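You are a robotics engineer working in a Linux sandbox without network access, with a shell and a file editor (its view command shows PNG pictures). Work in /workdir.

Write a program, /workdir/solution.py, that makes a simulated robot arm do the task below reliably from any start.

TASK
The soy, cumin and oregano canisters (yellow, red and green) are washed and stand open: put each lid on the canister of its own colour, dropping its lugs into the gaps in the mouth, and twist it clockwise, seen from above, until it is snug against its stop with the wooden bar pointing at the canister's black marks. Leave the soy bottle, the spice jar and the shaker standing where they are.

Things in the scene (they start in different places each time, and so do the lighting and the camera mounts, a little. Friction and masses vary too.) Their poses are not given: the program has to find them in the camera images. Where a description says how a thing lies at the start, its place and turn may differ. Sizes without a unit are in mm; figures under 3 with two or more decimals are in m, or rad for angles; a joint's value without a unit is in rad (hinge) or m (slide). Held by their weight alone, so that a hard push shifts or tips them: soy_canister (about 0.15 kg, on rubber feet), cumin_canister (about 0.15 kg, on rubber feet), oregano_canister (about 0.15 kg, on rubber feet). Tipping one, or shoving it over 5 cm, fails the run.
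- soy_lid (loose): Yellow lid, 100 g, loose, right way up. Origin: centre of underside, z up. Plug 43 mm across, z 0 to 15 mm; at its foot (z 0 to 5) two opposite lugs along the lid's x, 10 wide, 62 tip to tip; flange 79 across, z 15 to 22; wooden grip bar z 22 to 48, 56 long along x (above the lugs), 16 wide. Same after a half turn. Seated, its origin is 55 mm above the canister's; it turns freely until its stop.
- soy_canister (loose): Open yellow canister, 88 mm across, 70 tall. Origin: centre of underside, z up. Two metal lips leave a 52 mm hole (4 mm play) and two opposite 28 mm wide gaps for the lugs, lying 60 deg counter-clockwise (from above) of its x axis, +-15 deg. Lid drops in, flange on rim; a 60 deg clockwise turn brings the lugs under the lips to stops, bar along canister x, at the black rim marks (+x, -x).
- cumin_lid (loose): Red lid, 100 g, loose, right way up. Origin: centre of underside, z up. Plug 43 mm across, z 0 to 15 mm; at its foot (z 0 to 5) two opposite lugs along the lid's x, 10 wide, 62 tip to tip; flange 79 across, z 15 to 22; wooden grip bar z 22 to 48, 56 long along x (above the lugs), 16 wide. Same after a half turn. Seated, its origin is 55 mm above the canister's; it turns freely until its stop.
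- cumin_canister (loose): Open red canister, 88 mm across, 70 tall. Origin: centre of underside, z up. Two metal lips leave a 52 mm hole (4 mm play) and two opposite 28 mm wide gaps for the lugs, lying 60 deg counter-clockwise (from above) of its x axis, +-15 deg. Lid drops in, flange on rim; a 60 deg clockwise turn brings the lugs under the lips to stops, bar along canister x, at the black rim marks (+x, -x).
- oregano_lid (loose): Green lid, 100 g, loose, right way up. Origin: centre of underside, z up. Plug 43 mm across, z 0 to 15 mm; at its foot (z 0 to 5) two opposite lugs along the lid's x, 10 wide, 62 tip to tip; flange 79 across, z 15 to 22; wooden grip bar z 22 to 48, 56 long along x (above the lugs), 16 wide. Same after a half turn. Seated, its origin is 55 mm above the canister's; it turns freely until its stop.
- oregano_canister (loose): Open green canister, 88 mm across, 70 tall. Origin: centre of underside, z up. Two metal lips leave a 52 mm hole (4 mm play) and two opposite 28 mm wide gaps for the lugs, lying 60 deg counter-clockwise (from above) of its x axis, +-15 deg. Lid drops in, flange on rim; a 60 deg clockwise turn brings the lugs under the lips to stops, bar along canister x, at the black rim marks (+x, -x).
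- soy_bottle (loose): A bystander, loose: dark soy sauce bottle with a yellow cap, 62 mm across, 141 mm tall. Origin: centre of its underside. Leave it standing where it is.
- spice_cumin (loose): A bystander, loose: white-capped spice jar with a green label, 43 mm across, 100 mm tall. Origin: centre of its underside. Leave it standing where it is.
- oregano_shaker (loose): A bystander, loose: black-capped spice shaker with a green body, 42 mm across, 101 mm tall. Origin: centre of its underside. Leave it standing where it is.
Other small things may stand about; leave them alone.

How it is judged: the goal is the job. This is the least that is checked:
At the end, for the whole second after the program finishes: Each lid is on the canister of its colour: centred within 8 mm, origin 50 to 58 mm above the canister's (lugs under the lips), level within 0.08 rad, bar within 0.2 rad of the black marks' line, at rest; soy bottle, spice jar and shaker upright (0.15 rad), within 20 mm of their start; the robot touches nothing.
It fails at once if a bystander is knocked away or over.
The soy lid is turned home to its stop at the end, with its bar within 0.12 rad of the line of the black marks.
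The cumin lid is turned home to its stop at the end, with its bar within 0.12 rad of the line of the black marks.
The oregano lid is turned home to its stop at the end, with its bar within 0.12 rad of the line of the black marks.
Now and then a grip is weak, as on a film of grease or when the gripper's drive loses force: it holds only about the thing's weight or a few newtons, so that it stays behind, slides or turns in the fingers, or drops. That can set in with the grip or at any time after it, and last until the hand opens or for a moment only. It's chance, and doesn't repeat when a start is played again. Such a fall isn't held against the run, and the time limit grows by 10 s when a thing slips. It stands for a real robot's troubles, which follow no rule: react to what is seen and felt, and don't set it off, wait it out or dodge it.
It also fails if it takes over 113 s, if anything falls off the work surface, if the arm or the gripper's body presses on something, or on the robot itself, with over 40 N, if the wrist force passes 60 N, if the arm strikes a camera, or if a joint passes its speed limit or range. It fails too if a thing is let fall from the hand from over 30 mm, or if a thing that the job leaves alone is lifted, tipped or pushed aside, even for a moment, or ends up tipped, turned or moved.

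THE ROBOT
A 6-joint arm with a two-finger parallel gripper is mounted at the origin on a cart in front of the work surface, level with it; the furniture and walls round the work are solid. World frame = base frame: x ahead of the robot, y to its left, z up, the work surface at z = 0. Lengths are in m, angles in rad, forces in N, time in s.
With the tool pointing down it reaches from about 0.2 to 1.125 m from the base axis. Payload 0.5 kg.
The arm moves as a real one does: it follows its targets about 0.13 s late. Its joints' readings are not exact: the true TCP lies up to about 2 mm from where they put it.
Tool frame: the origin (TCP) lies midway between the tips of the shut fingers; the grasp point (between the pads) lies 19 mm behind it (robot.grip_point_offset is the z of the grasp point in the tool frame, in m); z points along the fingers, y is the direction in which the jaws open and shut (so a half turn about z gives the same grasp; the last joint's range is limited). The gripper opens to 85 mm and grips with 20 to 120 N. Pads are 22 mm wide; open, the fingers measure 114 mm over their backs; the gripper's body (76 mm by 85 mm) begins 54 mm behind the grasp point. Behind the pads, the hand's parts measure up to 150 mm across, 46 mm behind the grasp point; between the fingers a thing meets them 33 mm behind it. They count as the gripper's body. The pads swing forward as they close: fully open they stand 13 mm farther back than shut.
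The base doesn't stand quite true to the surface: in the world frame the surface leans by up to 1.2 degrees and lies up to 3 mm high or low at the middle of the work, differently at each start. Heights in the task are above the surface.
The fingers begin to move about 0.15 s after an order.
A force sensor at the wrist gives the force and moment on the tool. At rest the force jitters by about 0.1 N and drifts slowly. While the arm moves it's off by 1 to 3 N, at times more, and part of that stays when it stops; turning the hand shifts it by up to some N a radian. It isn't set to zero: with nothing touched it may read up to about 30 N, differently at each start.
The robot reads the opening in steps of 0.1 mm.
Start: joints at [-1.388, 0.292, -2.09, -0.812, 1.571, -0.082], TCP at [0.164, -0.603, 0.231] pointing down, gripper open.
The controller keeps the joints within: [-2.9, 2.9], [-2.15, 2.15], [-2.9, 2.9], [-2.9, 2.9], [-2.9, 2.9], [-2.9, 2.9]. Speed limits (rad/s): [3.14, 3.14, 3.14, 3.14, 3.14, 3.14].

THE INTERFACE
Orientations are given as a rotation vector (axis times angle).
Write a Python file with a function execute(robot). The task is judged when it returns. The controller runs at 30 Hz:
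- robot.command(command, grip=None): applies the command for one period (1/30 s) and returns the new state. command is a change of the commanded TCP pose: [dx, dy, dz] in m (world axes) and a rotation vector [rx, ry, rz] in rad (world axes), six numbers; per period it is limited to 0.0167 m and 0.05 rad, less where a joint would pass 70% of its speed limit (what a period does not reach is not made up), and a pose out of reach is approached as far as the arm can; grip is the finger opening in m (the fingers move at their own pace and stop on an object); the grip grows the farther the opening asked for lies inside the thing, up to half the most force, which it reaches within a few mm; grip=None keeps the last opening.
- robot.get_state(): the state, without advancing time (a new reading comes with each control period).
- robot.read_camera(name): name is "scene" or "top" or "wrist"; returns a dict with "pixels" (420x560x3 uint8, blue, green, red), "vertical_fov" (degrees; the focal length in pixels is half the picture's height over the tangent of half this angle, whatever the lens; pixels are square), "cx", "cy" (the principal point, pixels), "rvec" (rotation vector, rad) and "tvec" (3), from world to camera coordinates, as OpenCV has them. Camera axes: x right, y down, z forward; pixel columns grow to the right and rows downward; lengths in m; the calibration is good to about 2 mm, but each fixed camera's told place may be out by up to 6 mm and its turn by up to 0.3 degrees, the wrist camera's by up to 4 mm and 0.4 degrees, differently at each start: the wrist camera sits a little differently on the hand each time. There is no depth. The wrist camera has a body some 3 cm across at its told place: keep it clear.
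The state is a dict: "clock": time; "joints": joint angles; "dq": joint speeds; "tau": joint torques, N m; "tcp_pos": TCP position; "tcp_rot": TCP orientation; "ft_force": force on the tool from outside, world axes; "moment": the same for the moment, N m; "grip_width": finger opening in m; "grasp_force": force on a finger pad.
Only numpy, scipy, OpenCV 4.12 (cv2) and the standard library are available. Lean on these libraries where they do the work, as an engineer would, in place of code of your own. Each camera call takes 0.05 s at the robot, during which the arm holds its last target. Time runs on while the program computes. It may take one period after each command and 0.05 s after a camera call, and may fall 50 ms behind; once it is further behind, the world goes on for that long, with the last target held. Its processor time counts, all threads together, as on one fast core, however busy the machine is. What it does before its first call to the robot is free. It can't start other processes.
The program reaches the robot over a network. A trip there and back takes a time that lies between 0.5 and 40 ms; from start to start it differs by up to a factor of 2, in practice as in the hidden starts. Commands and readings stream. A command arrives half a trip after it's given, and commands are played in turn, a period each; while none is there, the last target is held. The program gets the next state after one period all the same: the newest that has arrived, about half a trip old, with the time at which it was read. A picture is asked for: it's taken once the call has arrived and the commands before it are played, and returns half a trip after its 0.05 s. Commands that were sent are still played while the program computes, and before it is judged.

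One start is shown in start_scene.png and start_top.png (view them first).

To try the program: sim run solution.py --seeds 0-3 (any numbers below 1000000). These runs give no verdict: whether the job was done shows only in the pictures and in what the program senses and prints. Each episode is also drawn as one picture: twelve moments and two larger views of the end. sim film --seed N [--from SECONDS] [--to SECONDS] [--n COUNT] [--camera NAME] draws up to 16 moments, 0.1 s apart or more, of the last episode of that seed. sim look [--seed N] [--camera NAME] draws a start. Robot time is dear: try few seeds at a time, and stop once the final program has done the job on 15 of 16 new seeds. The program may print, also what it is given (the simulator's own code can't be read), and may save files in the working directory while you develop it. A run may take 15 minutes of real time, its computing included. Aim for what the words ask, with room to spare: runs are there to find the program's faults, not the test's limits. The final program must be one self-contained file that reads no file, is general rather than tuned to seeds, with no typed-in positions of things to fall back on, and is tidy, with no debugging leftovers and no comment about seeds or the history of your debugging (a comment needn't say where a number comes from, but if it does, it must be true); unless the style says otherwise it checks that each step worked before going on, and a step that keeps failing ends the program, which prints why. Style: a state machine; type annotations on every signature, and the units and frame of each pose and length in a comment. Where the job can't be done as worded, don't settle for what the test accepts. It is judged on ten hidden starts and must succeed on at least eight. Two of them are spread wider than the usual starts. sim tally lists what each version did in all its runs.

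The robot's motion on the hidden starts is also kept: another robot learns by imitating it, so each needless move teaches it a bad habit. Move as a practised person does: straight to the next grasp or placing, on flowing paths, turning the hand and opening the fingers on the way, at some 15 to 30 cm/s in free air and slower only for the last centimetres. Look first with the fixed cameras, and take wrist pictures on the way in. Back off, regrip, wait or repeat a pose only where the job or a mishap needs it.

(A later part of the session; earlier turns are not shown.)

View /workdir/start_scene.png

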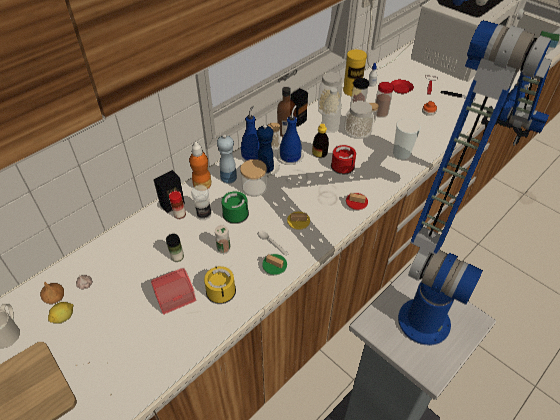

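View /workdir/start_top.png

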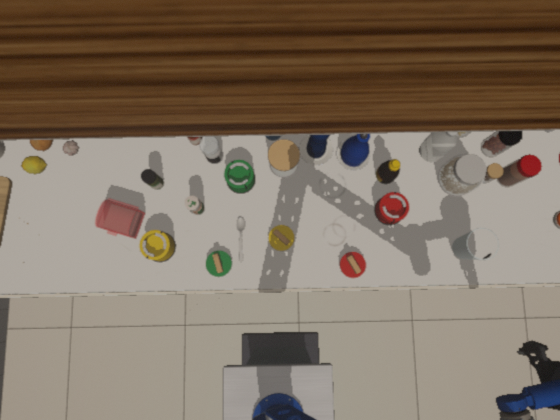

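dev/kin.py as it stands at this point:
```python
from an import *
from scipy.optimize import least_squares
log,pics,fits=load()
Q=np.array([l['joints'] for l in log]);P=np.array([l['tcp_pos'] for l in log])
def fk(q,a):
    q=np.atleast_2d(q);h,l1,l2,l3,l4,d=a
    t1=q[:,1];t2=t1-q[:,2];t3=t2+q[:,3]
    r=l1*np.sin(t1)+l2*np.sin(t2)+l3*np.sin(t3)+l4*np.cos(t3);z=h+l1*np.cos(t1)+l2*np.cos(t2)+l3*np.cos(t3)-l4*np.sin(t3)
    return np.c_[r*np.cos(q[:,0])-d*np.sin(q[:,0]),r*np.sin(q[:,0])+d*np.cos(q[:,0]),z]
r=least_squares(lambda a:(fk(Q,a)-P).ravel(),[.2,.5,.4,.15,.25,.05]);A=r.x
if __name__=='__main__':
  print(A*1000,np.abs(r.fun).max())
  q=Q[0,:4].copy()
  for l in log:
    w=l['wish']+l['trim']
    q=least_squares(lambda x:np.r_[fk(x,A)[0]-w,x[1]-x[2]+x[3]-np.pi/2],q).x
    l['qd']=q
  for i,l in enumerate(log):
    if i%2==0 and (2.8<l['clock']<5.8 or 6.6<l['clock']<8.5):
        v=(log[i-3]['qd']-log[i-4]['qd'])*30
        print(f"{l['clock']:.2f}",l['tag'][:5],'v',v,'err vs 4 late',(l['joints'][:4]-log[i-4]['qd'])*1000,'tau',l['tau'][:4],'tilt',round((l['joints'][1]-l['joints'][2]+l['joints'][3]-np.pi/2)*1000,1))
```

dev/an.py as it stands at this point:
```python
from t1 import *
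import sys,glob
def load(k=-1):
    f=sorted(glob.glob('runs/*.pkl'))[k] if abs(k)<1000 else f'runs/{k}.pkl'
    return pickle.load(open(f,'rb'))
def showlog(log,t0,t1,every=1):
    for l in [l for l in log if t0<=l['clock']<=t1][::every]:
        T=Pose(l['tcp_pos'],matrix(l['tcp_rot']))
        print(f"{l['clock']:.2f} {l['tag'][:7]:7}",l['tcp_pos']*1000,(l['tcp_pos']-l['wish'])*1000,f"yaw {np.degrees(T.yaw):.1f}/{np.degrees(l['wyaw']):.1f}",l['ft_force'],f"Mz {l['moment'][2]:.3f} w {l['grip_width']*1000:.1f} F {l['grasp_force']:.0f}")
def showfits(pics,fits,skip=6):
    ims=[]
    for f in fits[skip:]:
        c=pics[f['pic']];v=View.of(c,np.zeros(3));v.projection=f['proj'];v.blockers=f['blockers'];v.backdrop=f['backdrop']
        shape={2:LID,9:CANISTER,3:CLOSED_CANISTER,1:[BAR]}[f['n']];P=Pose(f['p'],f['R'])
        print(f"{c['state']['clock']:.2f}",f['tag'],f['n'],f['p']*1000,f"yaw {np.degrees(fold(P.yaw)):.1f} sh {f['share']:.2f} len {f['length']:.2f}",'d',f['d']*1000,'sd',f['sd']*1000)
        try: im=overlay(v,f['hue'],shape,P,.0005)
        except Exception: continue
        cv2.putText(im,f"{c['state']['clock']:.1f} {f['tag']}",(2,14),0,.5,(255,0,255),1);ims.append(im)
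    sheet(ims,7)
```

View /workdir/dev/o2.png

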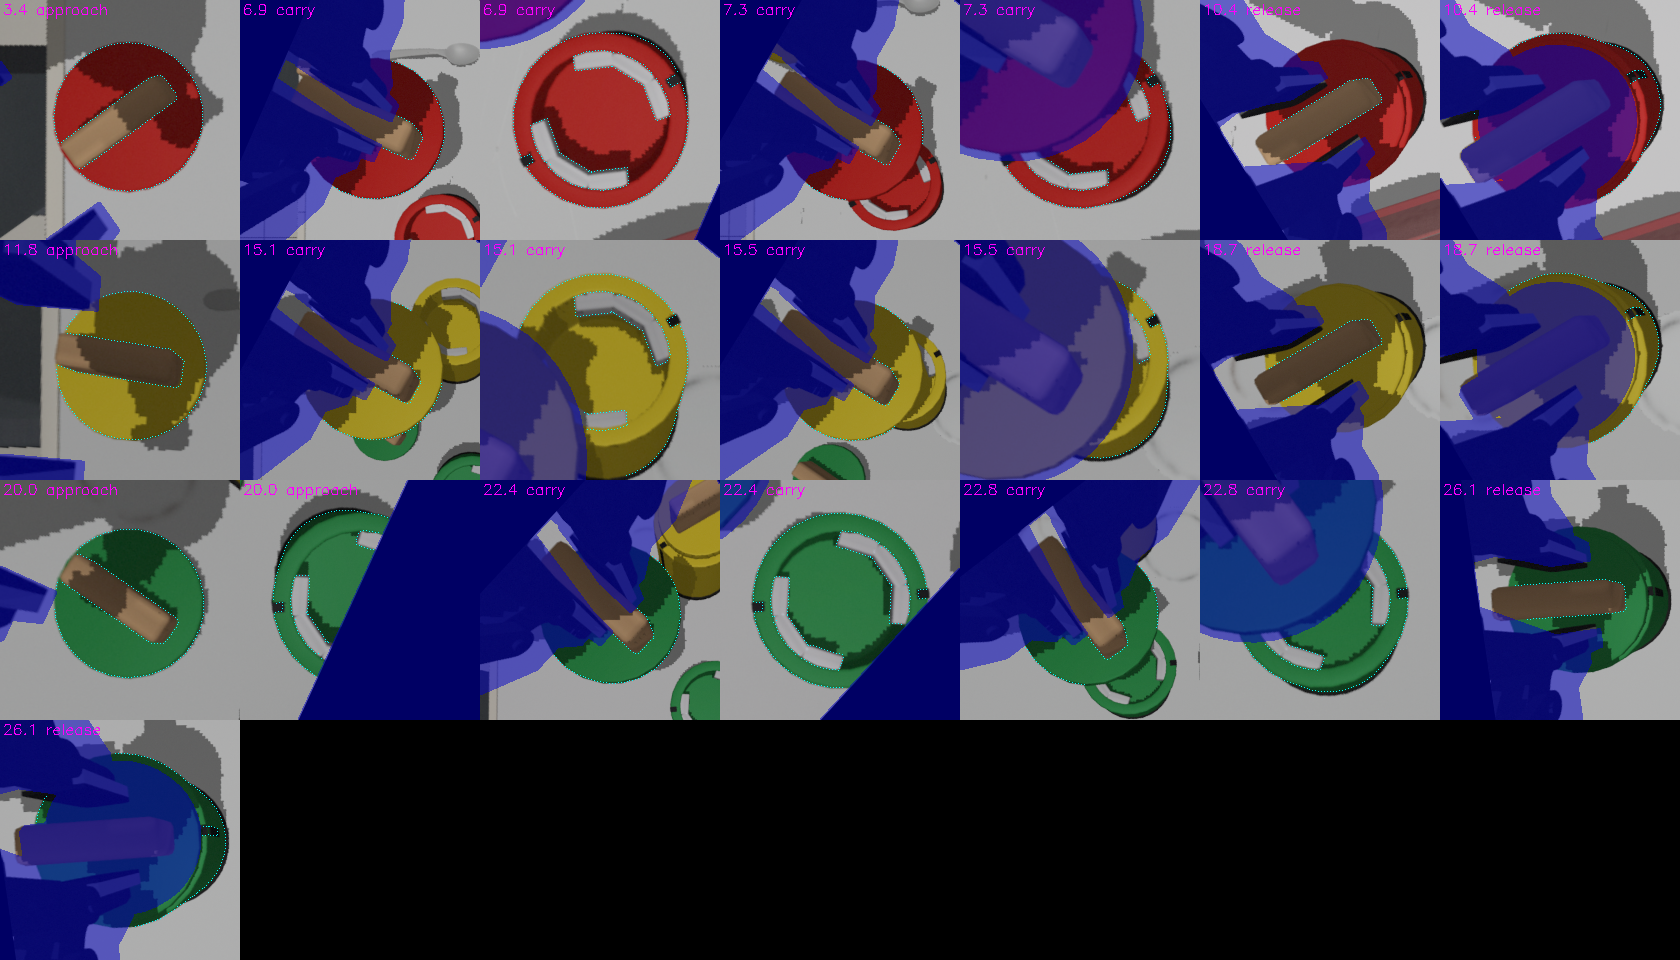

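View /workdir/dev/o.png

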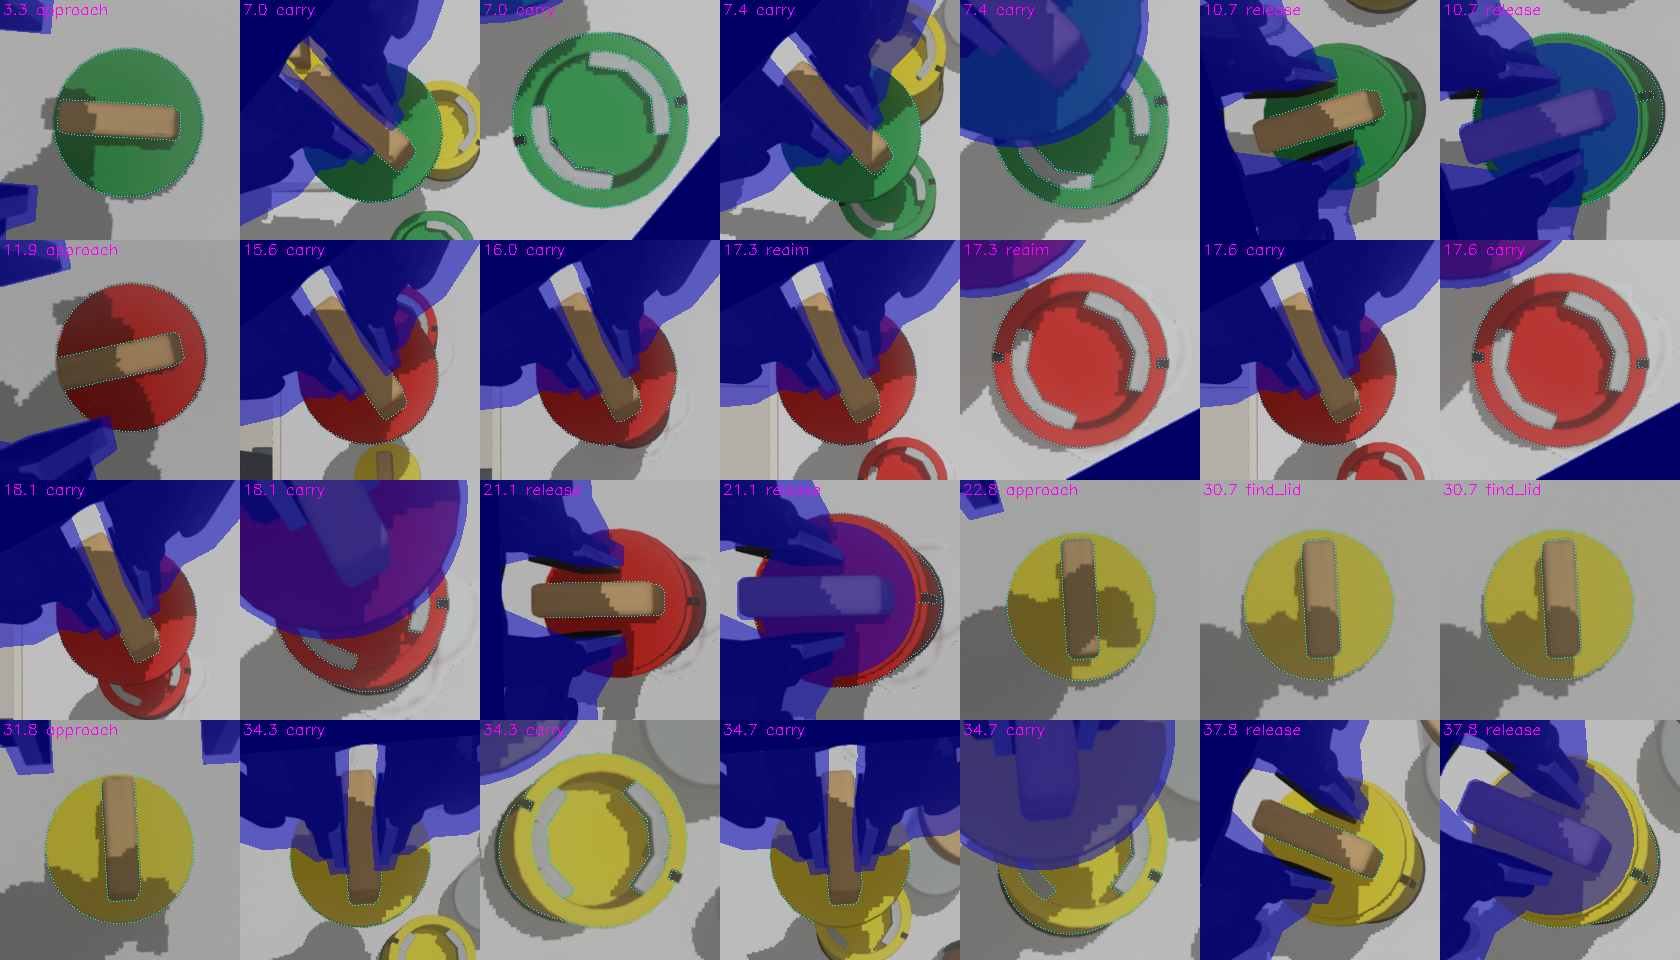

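```bash
cd /workdir/dev; cat > k2.py <<'E'
from kin import *
log,pics,fits=load(-2)
q=Q[0,:4].copy()
for l in log:
    w=l['wish']+l['trim']+np.array([0.05,-.94,1.04])/1000
    q=least_squares(lambda x:np.r_[fk(x,A)[0]-w,x[1]-x[2]+x[3]-np.pi/2],q).x
    l['qd']=q
for i,l in enumerate(log):
    if i%3==0 and (15.5<l['clock']<19.3 or 12.2<l['clock']<13.2):
        print(f"{l['clock']:.2f}",l['tag'][:5],'q',l['joints'][:4]*1000,'err',(l['joints'][:4]-log[i-4]['qd'])*1000,'tau',l['tau'][:4],l['trim']*1000)
print([(round(l['clock'],2),round(l['grasp_force'])) for l in log if 21<l['clock']<23.1][::2])
log,pics,fits=load(-1)
sheet([p['pixels'] for p in pics if p['tag']=='find_lid'],3)
for f in fits:
    if f['tag']=='find_lid': print(f['pic'],f['p']*1000,f['share'],f['length'],f['d']*1000)
E
python3 k2.py
```

View /workdir/dev/o.png

```text
12.30 appro q [  222.29   482.09 -2589.33 -1515.62] err [ 8.7  -7.07  7.83 -0.11] tau [-4.54 -6.07 -0.1  -2.94] [-4.7  -2.91 -6.25]
12.40 appro q [  221.95   521.05 -2592.14 -1557.12] err [ 8.58 -7.35  7.5   0.13] tau [-4.68 -6.78 -0.7  -2.87] [-4.8  -3.07 -5.67]
12.50 appro q [  221.67   552.49 -2593.67 -1590.08] err [ 8.6  -7.5   7.4   0.19] tau [-4.97 -6.77 -1.36 -2.93] [-5.   -3.23 -5.32]
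12.60 appro q [  220.38   578.58 -2596.27 -1617.68] err [ 7.61 -6.55  5.85 -1.23] tau [-4.9  -7.55 -1.61 -2.8 ] [-5.05 -3.21 -5.06]
12.70 appro q [  218.39   598.78 -2599.1  -1635.95] err [ 5.75 -4.82  3.58 -0.46] tau [-4.48 -9.7  -1.34 -2.81] [-4.04 -2.44 -4.12]
12.80 grasp q [  217.37   609.37 -2599.42 -1642.43] err [ 3.9  -3.7   1.65  0.91] tau [ -4.46 -10.43  -0.08  -2.83] [-2.94 -1.62 -3.16]
12.90 grasp q [  217.06   611.61 -2599.39 -1642.48] err [ 1.75 -0.33 -2.39 -4.34] tau [-4.84 -7.97  0.61 -2.67] [-2.94 -1.62 -3.16]
13.00 grasp q [  216.55   611.95 -2599.4  -1642.48] err [ 1.25  0.01 -2.4  -4.34] tau [-4.74 -7.6   1.06 -2.59] [-2.94 -1.62 -3.16]
13.10 grasp q [  216.24   612.09 -2599.4  -1644.08] err [ 0.93  0.16 -2.4  -5.94] tau [-5.17 -6.92  1.52 -1.92] [-2.94 -1.62 -3.16]
15.61 carry q [ -387.51   437.03 -2123.22  -986.22] err [-2.14  8.63 -3.3  -8.7 ] tau [-4.18 -9.41 11.67 -3.2 ] [ 1.46  0.92 -0.21]
15.71 carry q [ -391.63   457.77 -2120.52 -1007.06] err [-0.05  2.66 -2.86 -5.09] tau [-4.57 -8.93 11.07 -3.12] [ 1.08  1.2  -0.16]
15.81 carry q [ -394.19   479.63 -2120.23 -1029.91] err [ 0.13  1.96 -2.02 -4.82] tau [ -4.58 -10.77   9.67  -3.15] [ 0.48  1.18 -0.72]
15.91 carry q [ -395.81   499.53 -2120.21 -1052.21] err [ 0.31  1.38  1.14 -3.49] tau [ -4.62 -12.16   6.08  -3.15] [-0.47  1.29 -1.04]
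16.01 carry q [ -396.73   514.96 -2121.35 -1072.02] err [ 0.34  0.98  4.03 -3.46] tau [ -4.6  -12.41   3.33  -3.  ] [-2.09  1.78 -1.63]
16.11 inser q [ -397.19   525.93 -2128.11 -1088.23] err [ 0.3   0.74  2.85 -2.87] tau [ -4.73 -12.48   4.34  -3.08] [-3.04  2.08 -2.01]
16.21 inser q [ -397.39   534.15 -2134.08 -1100.27] err [ 0.27  0.91  2.16 -1.59] tau [ -4.8  -11.93   4.77  -3.08] [-2.24  1.67 -1.58]
16.31 inser q [ -397.55   541.33 -2135.31 -1108.04] err [ 0.23  0.6   1.28 -1.53] tau [ -4.77 -12.48   4.71  -2.99] [-1.17  1.17 -1.21]
16.41 inser q [ -397.68   546.86 -2135.31 -1112.47] err [ 0.18  0.18 -0.84 -2.13] tau [ -4.72 -12.03   5.72  -3.05] [-0.51  0.89 -0.95]
16.51 inser q [ -397.74   552.03 -2135.29 -1116.92] err [ 0.15  0.56 -2.06 -3.03] tau [ -4.72 -11.19   6.7   -3.07] [ 0.1   0.65 -0.8 ]
16.61 inser q [ -397.75   558.72 -2135.28 -1123.23] err [ 0.12  0.89 -2.75 -3.68] tau [ -4.79 -11.34   7.47  -3.11] [ 0.56  0.47 -0.84]
16.71 inser q [ -397.76   566.55 -2135.29 -1130.47] err [ 0.09  0.59 -2.97 -3.  ] tau [ -4.76 -12.58   8.16  -3.1 ] [ 0.86  0.36 -0.75]
16.81 inser q [ -397.77   572.83 -2135.28 -1136.05] err [ 0.06  0.06 -2.97 -1.76] tau [ -4.7  -13.24   8.85  -3.09] [ 0.93  0.33 -0.65]
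16.91 inser q [ -397.74   576.27 -2135.03 -1140.91] err [ 0.07 -0.04 -2.69 -3.05] tau [ -4.81 -10.39   9.34  -2.43] [ 0.93  0.33 -0.65]
17.01 twist q [ -397.76   576.9  -2134.71 -1142.83] err [ 0.05 -2.11 -2.04 -1.95] tau [ -4.74 -14.45   9.59  -1.89] [ 0.93  0.33 -0.65]
17.11 twist q [ -397.78   576.95 -2134.46 -1142.79] err [ 0.02  1.53 -2.17 -5.88] tau [ -4.53 -15.88   9.75  -1.07] [ 0.93  0.33 -0.65]
17.21 twist q [ -397.79   576.95 -2134.43 -1142.77] err [-0.1   1.63 -1.88 -5.71] tau [ -4.17 -16.09   9.64  -1.02] [ 0.93  0.33 -0.65]
17.31 twist q [ -397.81   576.94 -2134.43 -1142.77] err [-0.31  1.79 -1.46 -5.44] tau [ -3.84 -16.36   9.16  -1.15] [ 0.93  0.33 -0.65]
17.41 twist q [ -397.8    576.96 -2134.43 -1142.76] err [-0.6   2.02 -0.92 -5.11] tau [ -3.3  -16.65   8.61  -1.27] [ 0.93  0.33 -0.65]
17.51 twist q [ -397.79   576.93 -2134.5  -1142.72] err [-0.97  2.22 -0.41 -4.71] tau [ -2.62 -17.09   8.09  -1.44] [ 0.93  0.33 -0.65]
17.61 twist q [ -397.78   576.94 -2134.5  -1142.72] err [-1.44  2.46  0.18 -4.34] tau [ -1.76 -17.45   7.68  -1.68] [ 0.93  0.33 -0.65]
17.71 twist q [ -397.78   576.97 -2134.47 -1142.73] err [-2.    2.69  0.74 -4.04] tau [ -0.97 -17.68   7.24  -1.85] [ 0.93  0.33 -0.65]
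17.81 twist q [ -397.79   576.94 -2134.5  -1142.72] err [-2.62  2.83  1.15 -3.76] tau [ -0.12 -17.9    6.99  -2.05] [ 0.93  0.33 -0.65]
17.91 twist q [ -397.74   576.96 -2134.49 -1142.71] err [-3.21  2.97  1.48 -3.55] tau [  0.71 -18.     6.79  -2.02] [ 0.93  0.33 -0.65]
18.01 twist q [ -397.75   576.95 -2134.51 -1142.7 ] err [-3.83  3.05  1.66 -3.42] tau [  1.38 -18.01   6.67  -2.13] [ 0.93  0.33 -0.65]
18.11 twist q [ -397.75   576.96 -2134.51 -1142.71] err [-4.41  3.08  1.75 -3.37] tau [  2.07 -18.04   6.71  -2.13] [ 0.93  0.33 -0.65]
18.21 twist q [ -397.74   576.96 -2134.48 -1142.76] err [-4.88  3.09  1.79 -3.41] tau [  2.5  -18.     6.72  -2.12] [ 0.93  0.33 -0.65]
18.31 twist q [ -397.78   576.96 -2134.36 -1142.81] err [-5.27  3.08  1.89 -3.49] tau [  2.73 -18.     6.71  -2.12] [ 0.93  0.33 -0.65]
18.41 relea q [ -397.75   576.95 -2134.35 -1142.82] err [-5.45  3.06  1.86 -3.51] tau [  4.06 -18.91   6.4   -2.03] [ 0.93  0.33 -0.65]
18.51 relea q [ -397.27   577.01 -2134.4  -1142.78] err [-5.02  3.12  1.81 -3.47] tau [  4.56 -20.96   5.54  -1.92] [ 0.93  0.33 -0.65]
18.61 relea q [ -395.64   577.02 -2134.44 -1142.78] err [-3.39  3.12  1.77 -3.48] tau [  4.37 -23.14   4.64  -1.78] [ 0.93  0.33 -0.65]
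18.76 appro q [ -393.14   577.   -2134.41 -1142.8 ] err [-0.89  3.11  1.8  -3.49] tau [  4.58 -33.53   2.83  -1.09] [-0.12  1.74 -0.32]
18.86 appro q [ -391.24   571.54 -2136.54 -1136.25] err [0.05 1.8  1.24 0.47] tau [  4.22 -39.32   3.84  -0.66] [-0.92  2.13  1.01]
18.96 appro q [ -390.24   550.69 -2137.39 -1113.25] err [ 0.39 -0.61  1.08  5.71] tau [  4.18 -39.1    6.73  -0.53] [-0.3   1.34  3.01]
19.06 appro q [ -389.84   516.39 -2137.34 -1074.79] err [ 1.32 -2.81 -5.07  5.89] tau [  4.98 -37.01  11.3   -0.66] [1.22 0.33 4.25]
19.16 appro q [ -387.13   475.61 -2134.68 -1032.58] err [ 2.33 -0.83 -8.82 -1.08] tau [  5.53 -31.95   9.52  -0.71] [ 2.88 -0.22  4.75]
19.26 appro q [ -380.35   437.84 -2134.97 -1002.46] err [ 2.63 -0.2  -7.21 -7.45] tau [  5.41 -29.15   1.77  -0.8 ] [2.35 0.36 2.85]
[(21.02, 0), (21.08, 0), (21.15, 0), (21.22, 0), (21.28, 0), (21.35, 61), (21.42, 61), (21.48, 61), (21.55, 46), (21.62, 23), (21.68, 22), (21.75, 22), (21.82, 22), (21.88, 22), (21.95, 22), (22.02, 22), (22.08, 22), (22.15, 22), (22.22, 22), (22.28, 22), (22.4, 22), (22.47, 22), (22.53, 22), (22.6, 22), (22.67, 22), (22.73, 22), (22.86, 22), (22.93, 22), (22.99, 22), (23.06, 22)]
14 [620.63  45.44  72.63] 0.0 0.0 [0. 0. 0. 0. 0. 0.]
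14 [620.63  45.44  72.63] 0.0 0.0 [0. 0. 0. 0. 0. 0.]
14 [648.63  46.44  22.63] 0.0 0.0 [0. 0. 0. 0. 0. 0.]
14 [648.63  46.44  22.63] 0.0 0.0 [0. 0. 0. 0. 0. 0.]
14 [629.63  48.44  52.63] 0.0 0.0 [0. 0. 0. 0. 0. 0.]
14 [629.63  48.44  52.63] 0.0 0.0 [0. 0. 0. 0. 0. 0.]
14 [661.63  46.44  -2.37] 0.0 0.0 [0. 0. 0. 0. 0. 0.]
14 [661.63  46.44  -2.37] 0.0 0.0 [0. 0. 0. 0. 0. 0.]
17 [686.48  47.47  52.63] 0.0 0.0 [0. 0. 0. 0. 0. 0.]
17 [686.48  47.47  52.63] 0.0 0.0 [0. 0. 0. 0. 0. 0.]
17 [674.48  47.47  72.63] 0.0 0.0 [0. 0. 0. 0. 0. 0.]
17 [674.48  47.47  72.63] 0.0 0.0 [0. 0. 0. 0. 0. 0.]
17 [ 526.96 -246.02   49.07] 0.5520833333333334 0.0795 [  2.49 -15.49 -23.56   1.56   0.17  -7.86]
17 [ 526.11 -230.05   63.86] 0.5483870967741935 0.0765 [  1.64   0.47  -8.76 157.85 -22.83  14.88]
17 [702.48  51.47  22.63] 0.0 0.0 [0. 0. 0. 0. 0. 0.]
17 [702.48  51.47  22.63] 0.0 0.0 [0. 0. 0. 0. 0. 0.]
19 [506.35 -54.72  -0.81] 1.0 0.384 [ -0.51  -1.06   1.56  -1.64   4.72 119.31]
19 [506.3  -54.77  -0.83] 1.0 0.384 [ -0.56  -1.11   1.54  -3.96   6.5  119.37]
19 [ 524.65 -247.3    47.9 ] 0.4270833333333333 0.0615 [  4.79 -15.65 -24.73   1.9    0.05  -8.48]
19 [ 535.07 -232.55   62.  ] 0.46511627906976744 0.06 [  15.21   -0.89  -10.62  128.86 -239.1   208.98]
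19 [653.86  46.34  72.63] 0.0 0.0 [0. 0. 0. 0. 0. 0.]
19 [653.86  46.34  72.63] 0.0 0.0 [0. 0. 0. 0. 0. 0.]
19 [ 525.47 -249.04   45.76] 0.41904761904761906 0.066 [ 2.61 -4.38 -6.87  0.65 -0.08 -8.96]
19 [ 541.72 -241.05   54.22] 0.573170731707317 0.07050000000000001 [  18.86    3.61    1.6    45.66 -467.18  383.95]
```

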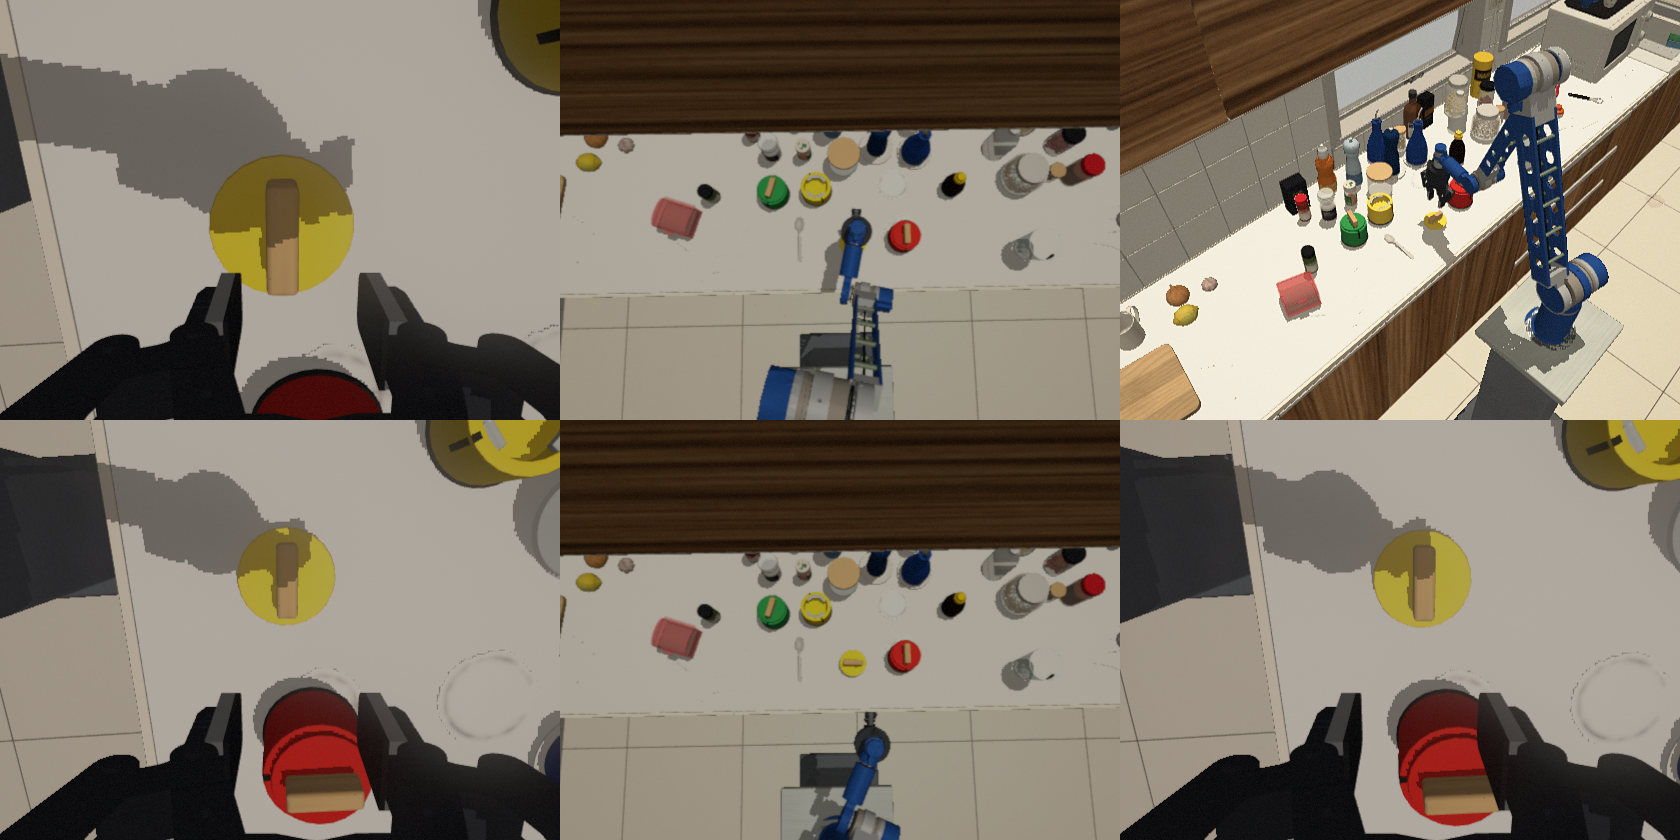

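```bash
cd /workdir/dev; python3 -c "
from an import *
for i in range(10):
    s=pickle.load(open(f'fix{i}.pkl','rb'))['state'];print(s['tcp_pos']*1000,s['joints']*1000)
log,pics,fits=load(-3);showlog(log,16.9,17.7);showlog(log,13.3,14.1,2);showlog(log,3.8,4.5,2)"
```

```text
[ 163.43 -602.4   230.15] [-1387.8    292.68 -2091.76  -811.07  1570.8    -81.81]
[ 163.42 -602.41  230.15] [-1387.82   292.69 -2091.75  -811.07  1570.79   -81.8 ]
[ 163.45 -602.39  230.14] [-1387.77   292.69 -2091.76  -811.07  1570.82   -81.8 ]
[ 163.45 -602.44  230.19] [-1387.78   292.68 -2091.66  -811.06  1570.8    -81.79]
[ 163.43 -602.46  230.19] [-1387.82   292.69 -2091.64  -811.06  1570.8    -81.8 ]
[ 163.45 -602.44  230.19] [-1387.79   292.67 -2091.67  -811.07  1570.81   -81.81]
[ 163.43 -602.46  230.19] [-1387.82   292.68 -2091.65  -811.06  1570.79   -81.8 ]
[ 163.44 -602.39  230.14] [-1387.78   292.68 -2091.77  -811.08  1570.81   -81.8 ]
[ 163.44 -602.45  230.19] [-1387.81   292.69 -2091.65  -811.06  1570.8    -81.79]
[ 163.42 -602.41  230.15] [-1387.81   292.68 -2091.73  -811.06  1570.79   -81.8 ]
16.93 carry   [ 615.55 -199.59  117.35] [2.89 0.87 8.73] yaw 33.0/33.0 [ 2.02  3.19 -9.32] Mz -0.024 w 14.6 F 60
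16.96 carry   [ 616.   -199.86  115.33] [3.33 0.59 8.19] yaw 33.0/33.0 [ 1.05  2.83 -9.19] Mz -0.016 w 14.6 F 60
16.99 insert  [ 616.43 -200.12  113.58] [3.76 0.34 7.77] yaw 33.0/33.0 [ 1.57  3.19 -8.86] Mz -0.027 w 14.6 F 60
17.02 insert  [ 616.83 -200.39  112.08] [4.16 0.07 7.6 ] yaw 33.0/33.0 [ 1.14  3.68 -7.98] Mz -0.030 w 14.6 F 60
17.06 insert  [ 617.22 -200.67  110.8 ] [ 4.55 -0.21  7.66] yaw 33.0/33.0 [ 1.65  3.25 -8.25] Mz -0.039 w 14.6 F 60
17.09 insert  [ 617.52 -200.91  109.67] [ 4.85 -0.45  7.85] yaw 33.0/33.0 [ 1.99  3.45 -7.66] Mz -0.023 w 14.6 F 60
17.12 insert  [ 617.42 -201.    108.39] [ 4.76 -0.54  7.92] yaw 33.0/33.0 [ 1.36  3.89 -7.37] Mz -0.011 w 14.6 F 60
17.16 insert  [ 617.   -200.96  106.98] [ 4.33 -0.5   7.83] yaw 33.0/33.0 [ 1.22  4.15 -8.03] Mz -0.032 w 14.6 F 60
17.19 insert  [ 616.37 -200.82  105.46] [ 3.7  -0.37  7.65] yaw 33.0/33.0 [ 1.61  3.4  -8.83] Mz -0.028 w 14.6 F 60
17.23 insert  [ 615.68 -200.66  103.92] [ 3.02 -0.2   7.44] yaw 33.0/33.0 [ 1.52  3.28 -9.04] Mz -0.008 w 14.6 F 60
17.26 insert  [ 615.   -200.49  102.36] [ 2.34 -0.04  7.22] yaw 33.0/33.0 [ 1.19  3.24 -8.78] Mz -0.003 w 14.6 F 60
17.29 insert  [ 614.38 -200.35  100.83] [1.71 0.11 7.02] yaw 33.0/33.0 [ 1.07  3.56 -8.87] Mz -0.049 w 14.6 F 60
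17.32 insert  [ 613.83 -200.22   99.34] [1.17 0.24 6.86] yaw 33.0/33.0 [ 0.83  3.74 -8.88] Mz -0.028 w 14.6 F 60
17.36 insert  [ 613.98 -200.25   98.46] [1.31 0.21 7.32] yaw 33.0/33.0 [-0.34  3.7  -1.52] Mz 0.008 w 14.6 F 61
17.39 insert  [ 614.7  -200.28   98.09] [2.04 0.18 8.28] yaw 33.0/33.0 [0.12 4.86 0.89] Mz 0.048 w 14.6 F 62
17.43 insert  [ 615.4  -200.3    97.75] [2.73 0.16 0.67] yaw 33.1/33.0 [-0.26  5.68  2.9 ] Mz 0.074 w 14.6 F 62
13.32 approac [422.74 149.42  66.9 ] [ 5.01  3.6  18.27] yaw 9.2/9.0 [ 1.46  3.47 -7.51] Mz -0.001 w 42.0 F 0
13.38 approac [422.15 149.    59.67] [ 4.42  3.18 16.37] yaw 9.2/9.0 [ 1.65  3.98 -8.05] Mz -0.028 w 42.0 F 0
13.45 approac [421.46 148.52  53.39] [ 3.73  2.7  14.48] yaw 9.2/9.0 [ 1.03  4.97 -6.51] Mz -0.002 w 42.0 F 0
13.52 approac [420.81 148.03  48.07] [ 3.08  2.21 12.62] yaw 9.2/9.0 [ 0.83  5.14 -7.37] Mz 0.000 w 42.0 F 0
13.58 approac [419.8  147.21  43.39] [ 2.07  1.38 10.45] yaw 9.2/9.0 [ 1.59  3.75 -7.56] Mz -0.007 w 42.0 F 0
13.65 approac [418.33 146.12  39.25] [0.6  0.29 7.81] yaw 9.2/9.0 [ 0.82  3.55 -8.12] Mz -0.003 w 42.0 F 0
13.72 grasp   [417.05 145.11  36.05] [-0.68 -0.72  5.19] yaw 9.1/9.0 [ 1.14  4.34 -7.96] Mz -0.005 w 42.0 F 0
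13.78 grasp   [416.15 144.42  33.96] [-1.58 -1.4   3.1 ] yaw 9.1/9.0 [ 1.48  3.89 -7.31] Mz -0.013 w 42.0 F 0
13.85 grasp   [415.69 143.93  32.95] [-2.04 -1.9   2.09] yaw 9.0/9.0 [ 1.24  4.06 -7.27] Mz -0.002 w 40.6 F 0
13.92 grasp   [415.49 143.61  32.56] [-2.24 -2.22  1.7 ] yaw 9.0/9.0 [ 1.07  4.03 -7.38] Mz 0.013 w 31.2 F 0
13.98 grasp   [415.39 143.4   32.4 ] [-2.34 -2.43  1.55] yaw 9.0/9.0 [ 1.06  4.23 -6.91] Mz -0.024 w 21.3 F 0
14.05 grasp   [415.6  143.52  32.62] [-2.13 -2.3   1.77] yaw 9.0/9.0 [-0.72  3.42  1.88] Mz 0.008 w 14.6 F 62
3.80 approac [ 413.39 -116.54   56.63] [ 0.71 -0.46 16.85] yaw -36.2/-36.3 [ 2.1   3.93 -7.05] Mz 0.037 w 42.0 F 0
3.87 approac [ 413.28 -116.46   50.56] [ 0.59 -0.39 15.08] yaw -36.2/-36.3 [ 2.11  4.55 -7.85] Mz 0.039 w 42.0 F 0
3.93 approac [ 413.18 -116.39   45.35] [ 0.5  -0.32 13.28] yaw -36.2/-36.3 [ 1.07  5.   -8.11] Mz 0.040 w 42.0 F 0
4.00 approac [ 412.92 -116.28   40.55] [ 0.24 -0.2  10.89] yaw -36.2/-36.3 [ 0.98  5.05 -7.57] Mz 0.044 w 42.0 F 0
4.07 approac [ 412.47 -116.09   36.37] [-0.21 -0.01  8.14] yaw -36.2/-36.3 [ 1.73  4.38 -6.79] Mz 0.015 w 42.0 F 0
4.13 grasp   [ 412.04 -115.91   33.17] [-0.65  0.17  5.65] yaw -36.3/-36.3 [ 2.02  3.07 -7.68] Mz 0.034 w 42.0 F 0
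4.20 grasp   [ 411.66 -115.81   30.96] [-1.02  0.27  3.44] yaw -36.3/-36.3 [ 2.11  4.29 -7.34] Mz 0.030 w 42.0 F 0
4.27 grasp   [ 411.41 -115.77   29.79] [-1.27  0.31  2.28] yaw -36.3/-36.3 [ 2.22  4.12 -7.49] Mz 0.030 w 40.6 F 0
4.33 grasp   [ 411.31 -115.74   29.3 ] [-1.38  0.33  1.78] yaw -36.3/-36.3 [ 1.84  4.45 -7.76] Mz 0.026 w 31.2 F 0
4.40 grasp   [ 411.26 -115.74   29.08] [-1.43  0.34  1.57] yaw -36.3/-36.3 [ 1.69  4.45 -7.77] Mz 0.019 w 21.3 F 0
4.47 grasp   [ 411.41 -115.86   29.19] [-1.27  0.22  1.67] yaw -36.3/-36.3 [ 0.96  5.12 -3.73] Mz 0.027 w 14.7 F 61
```

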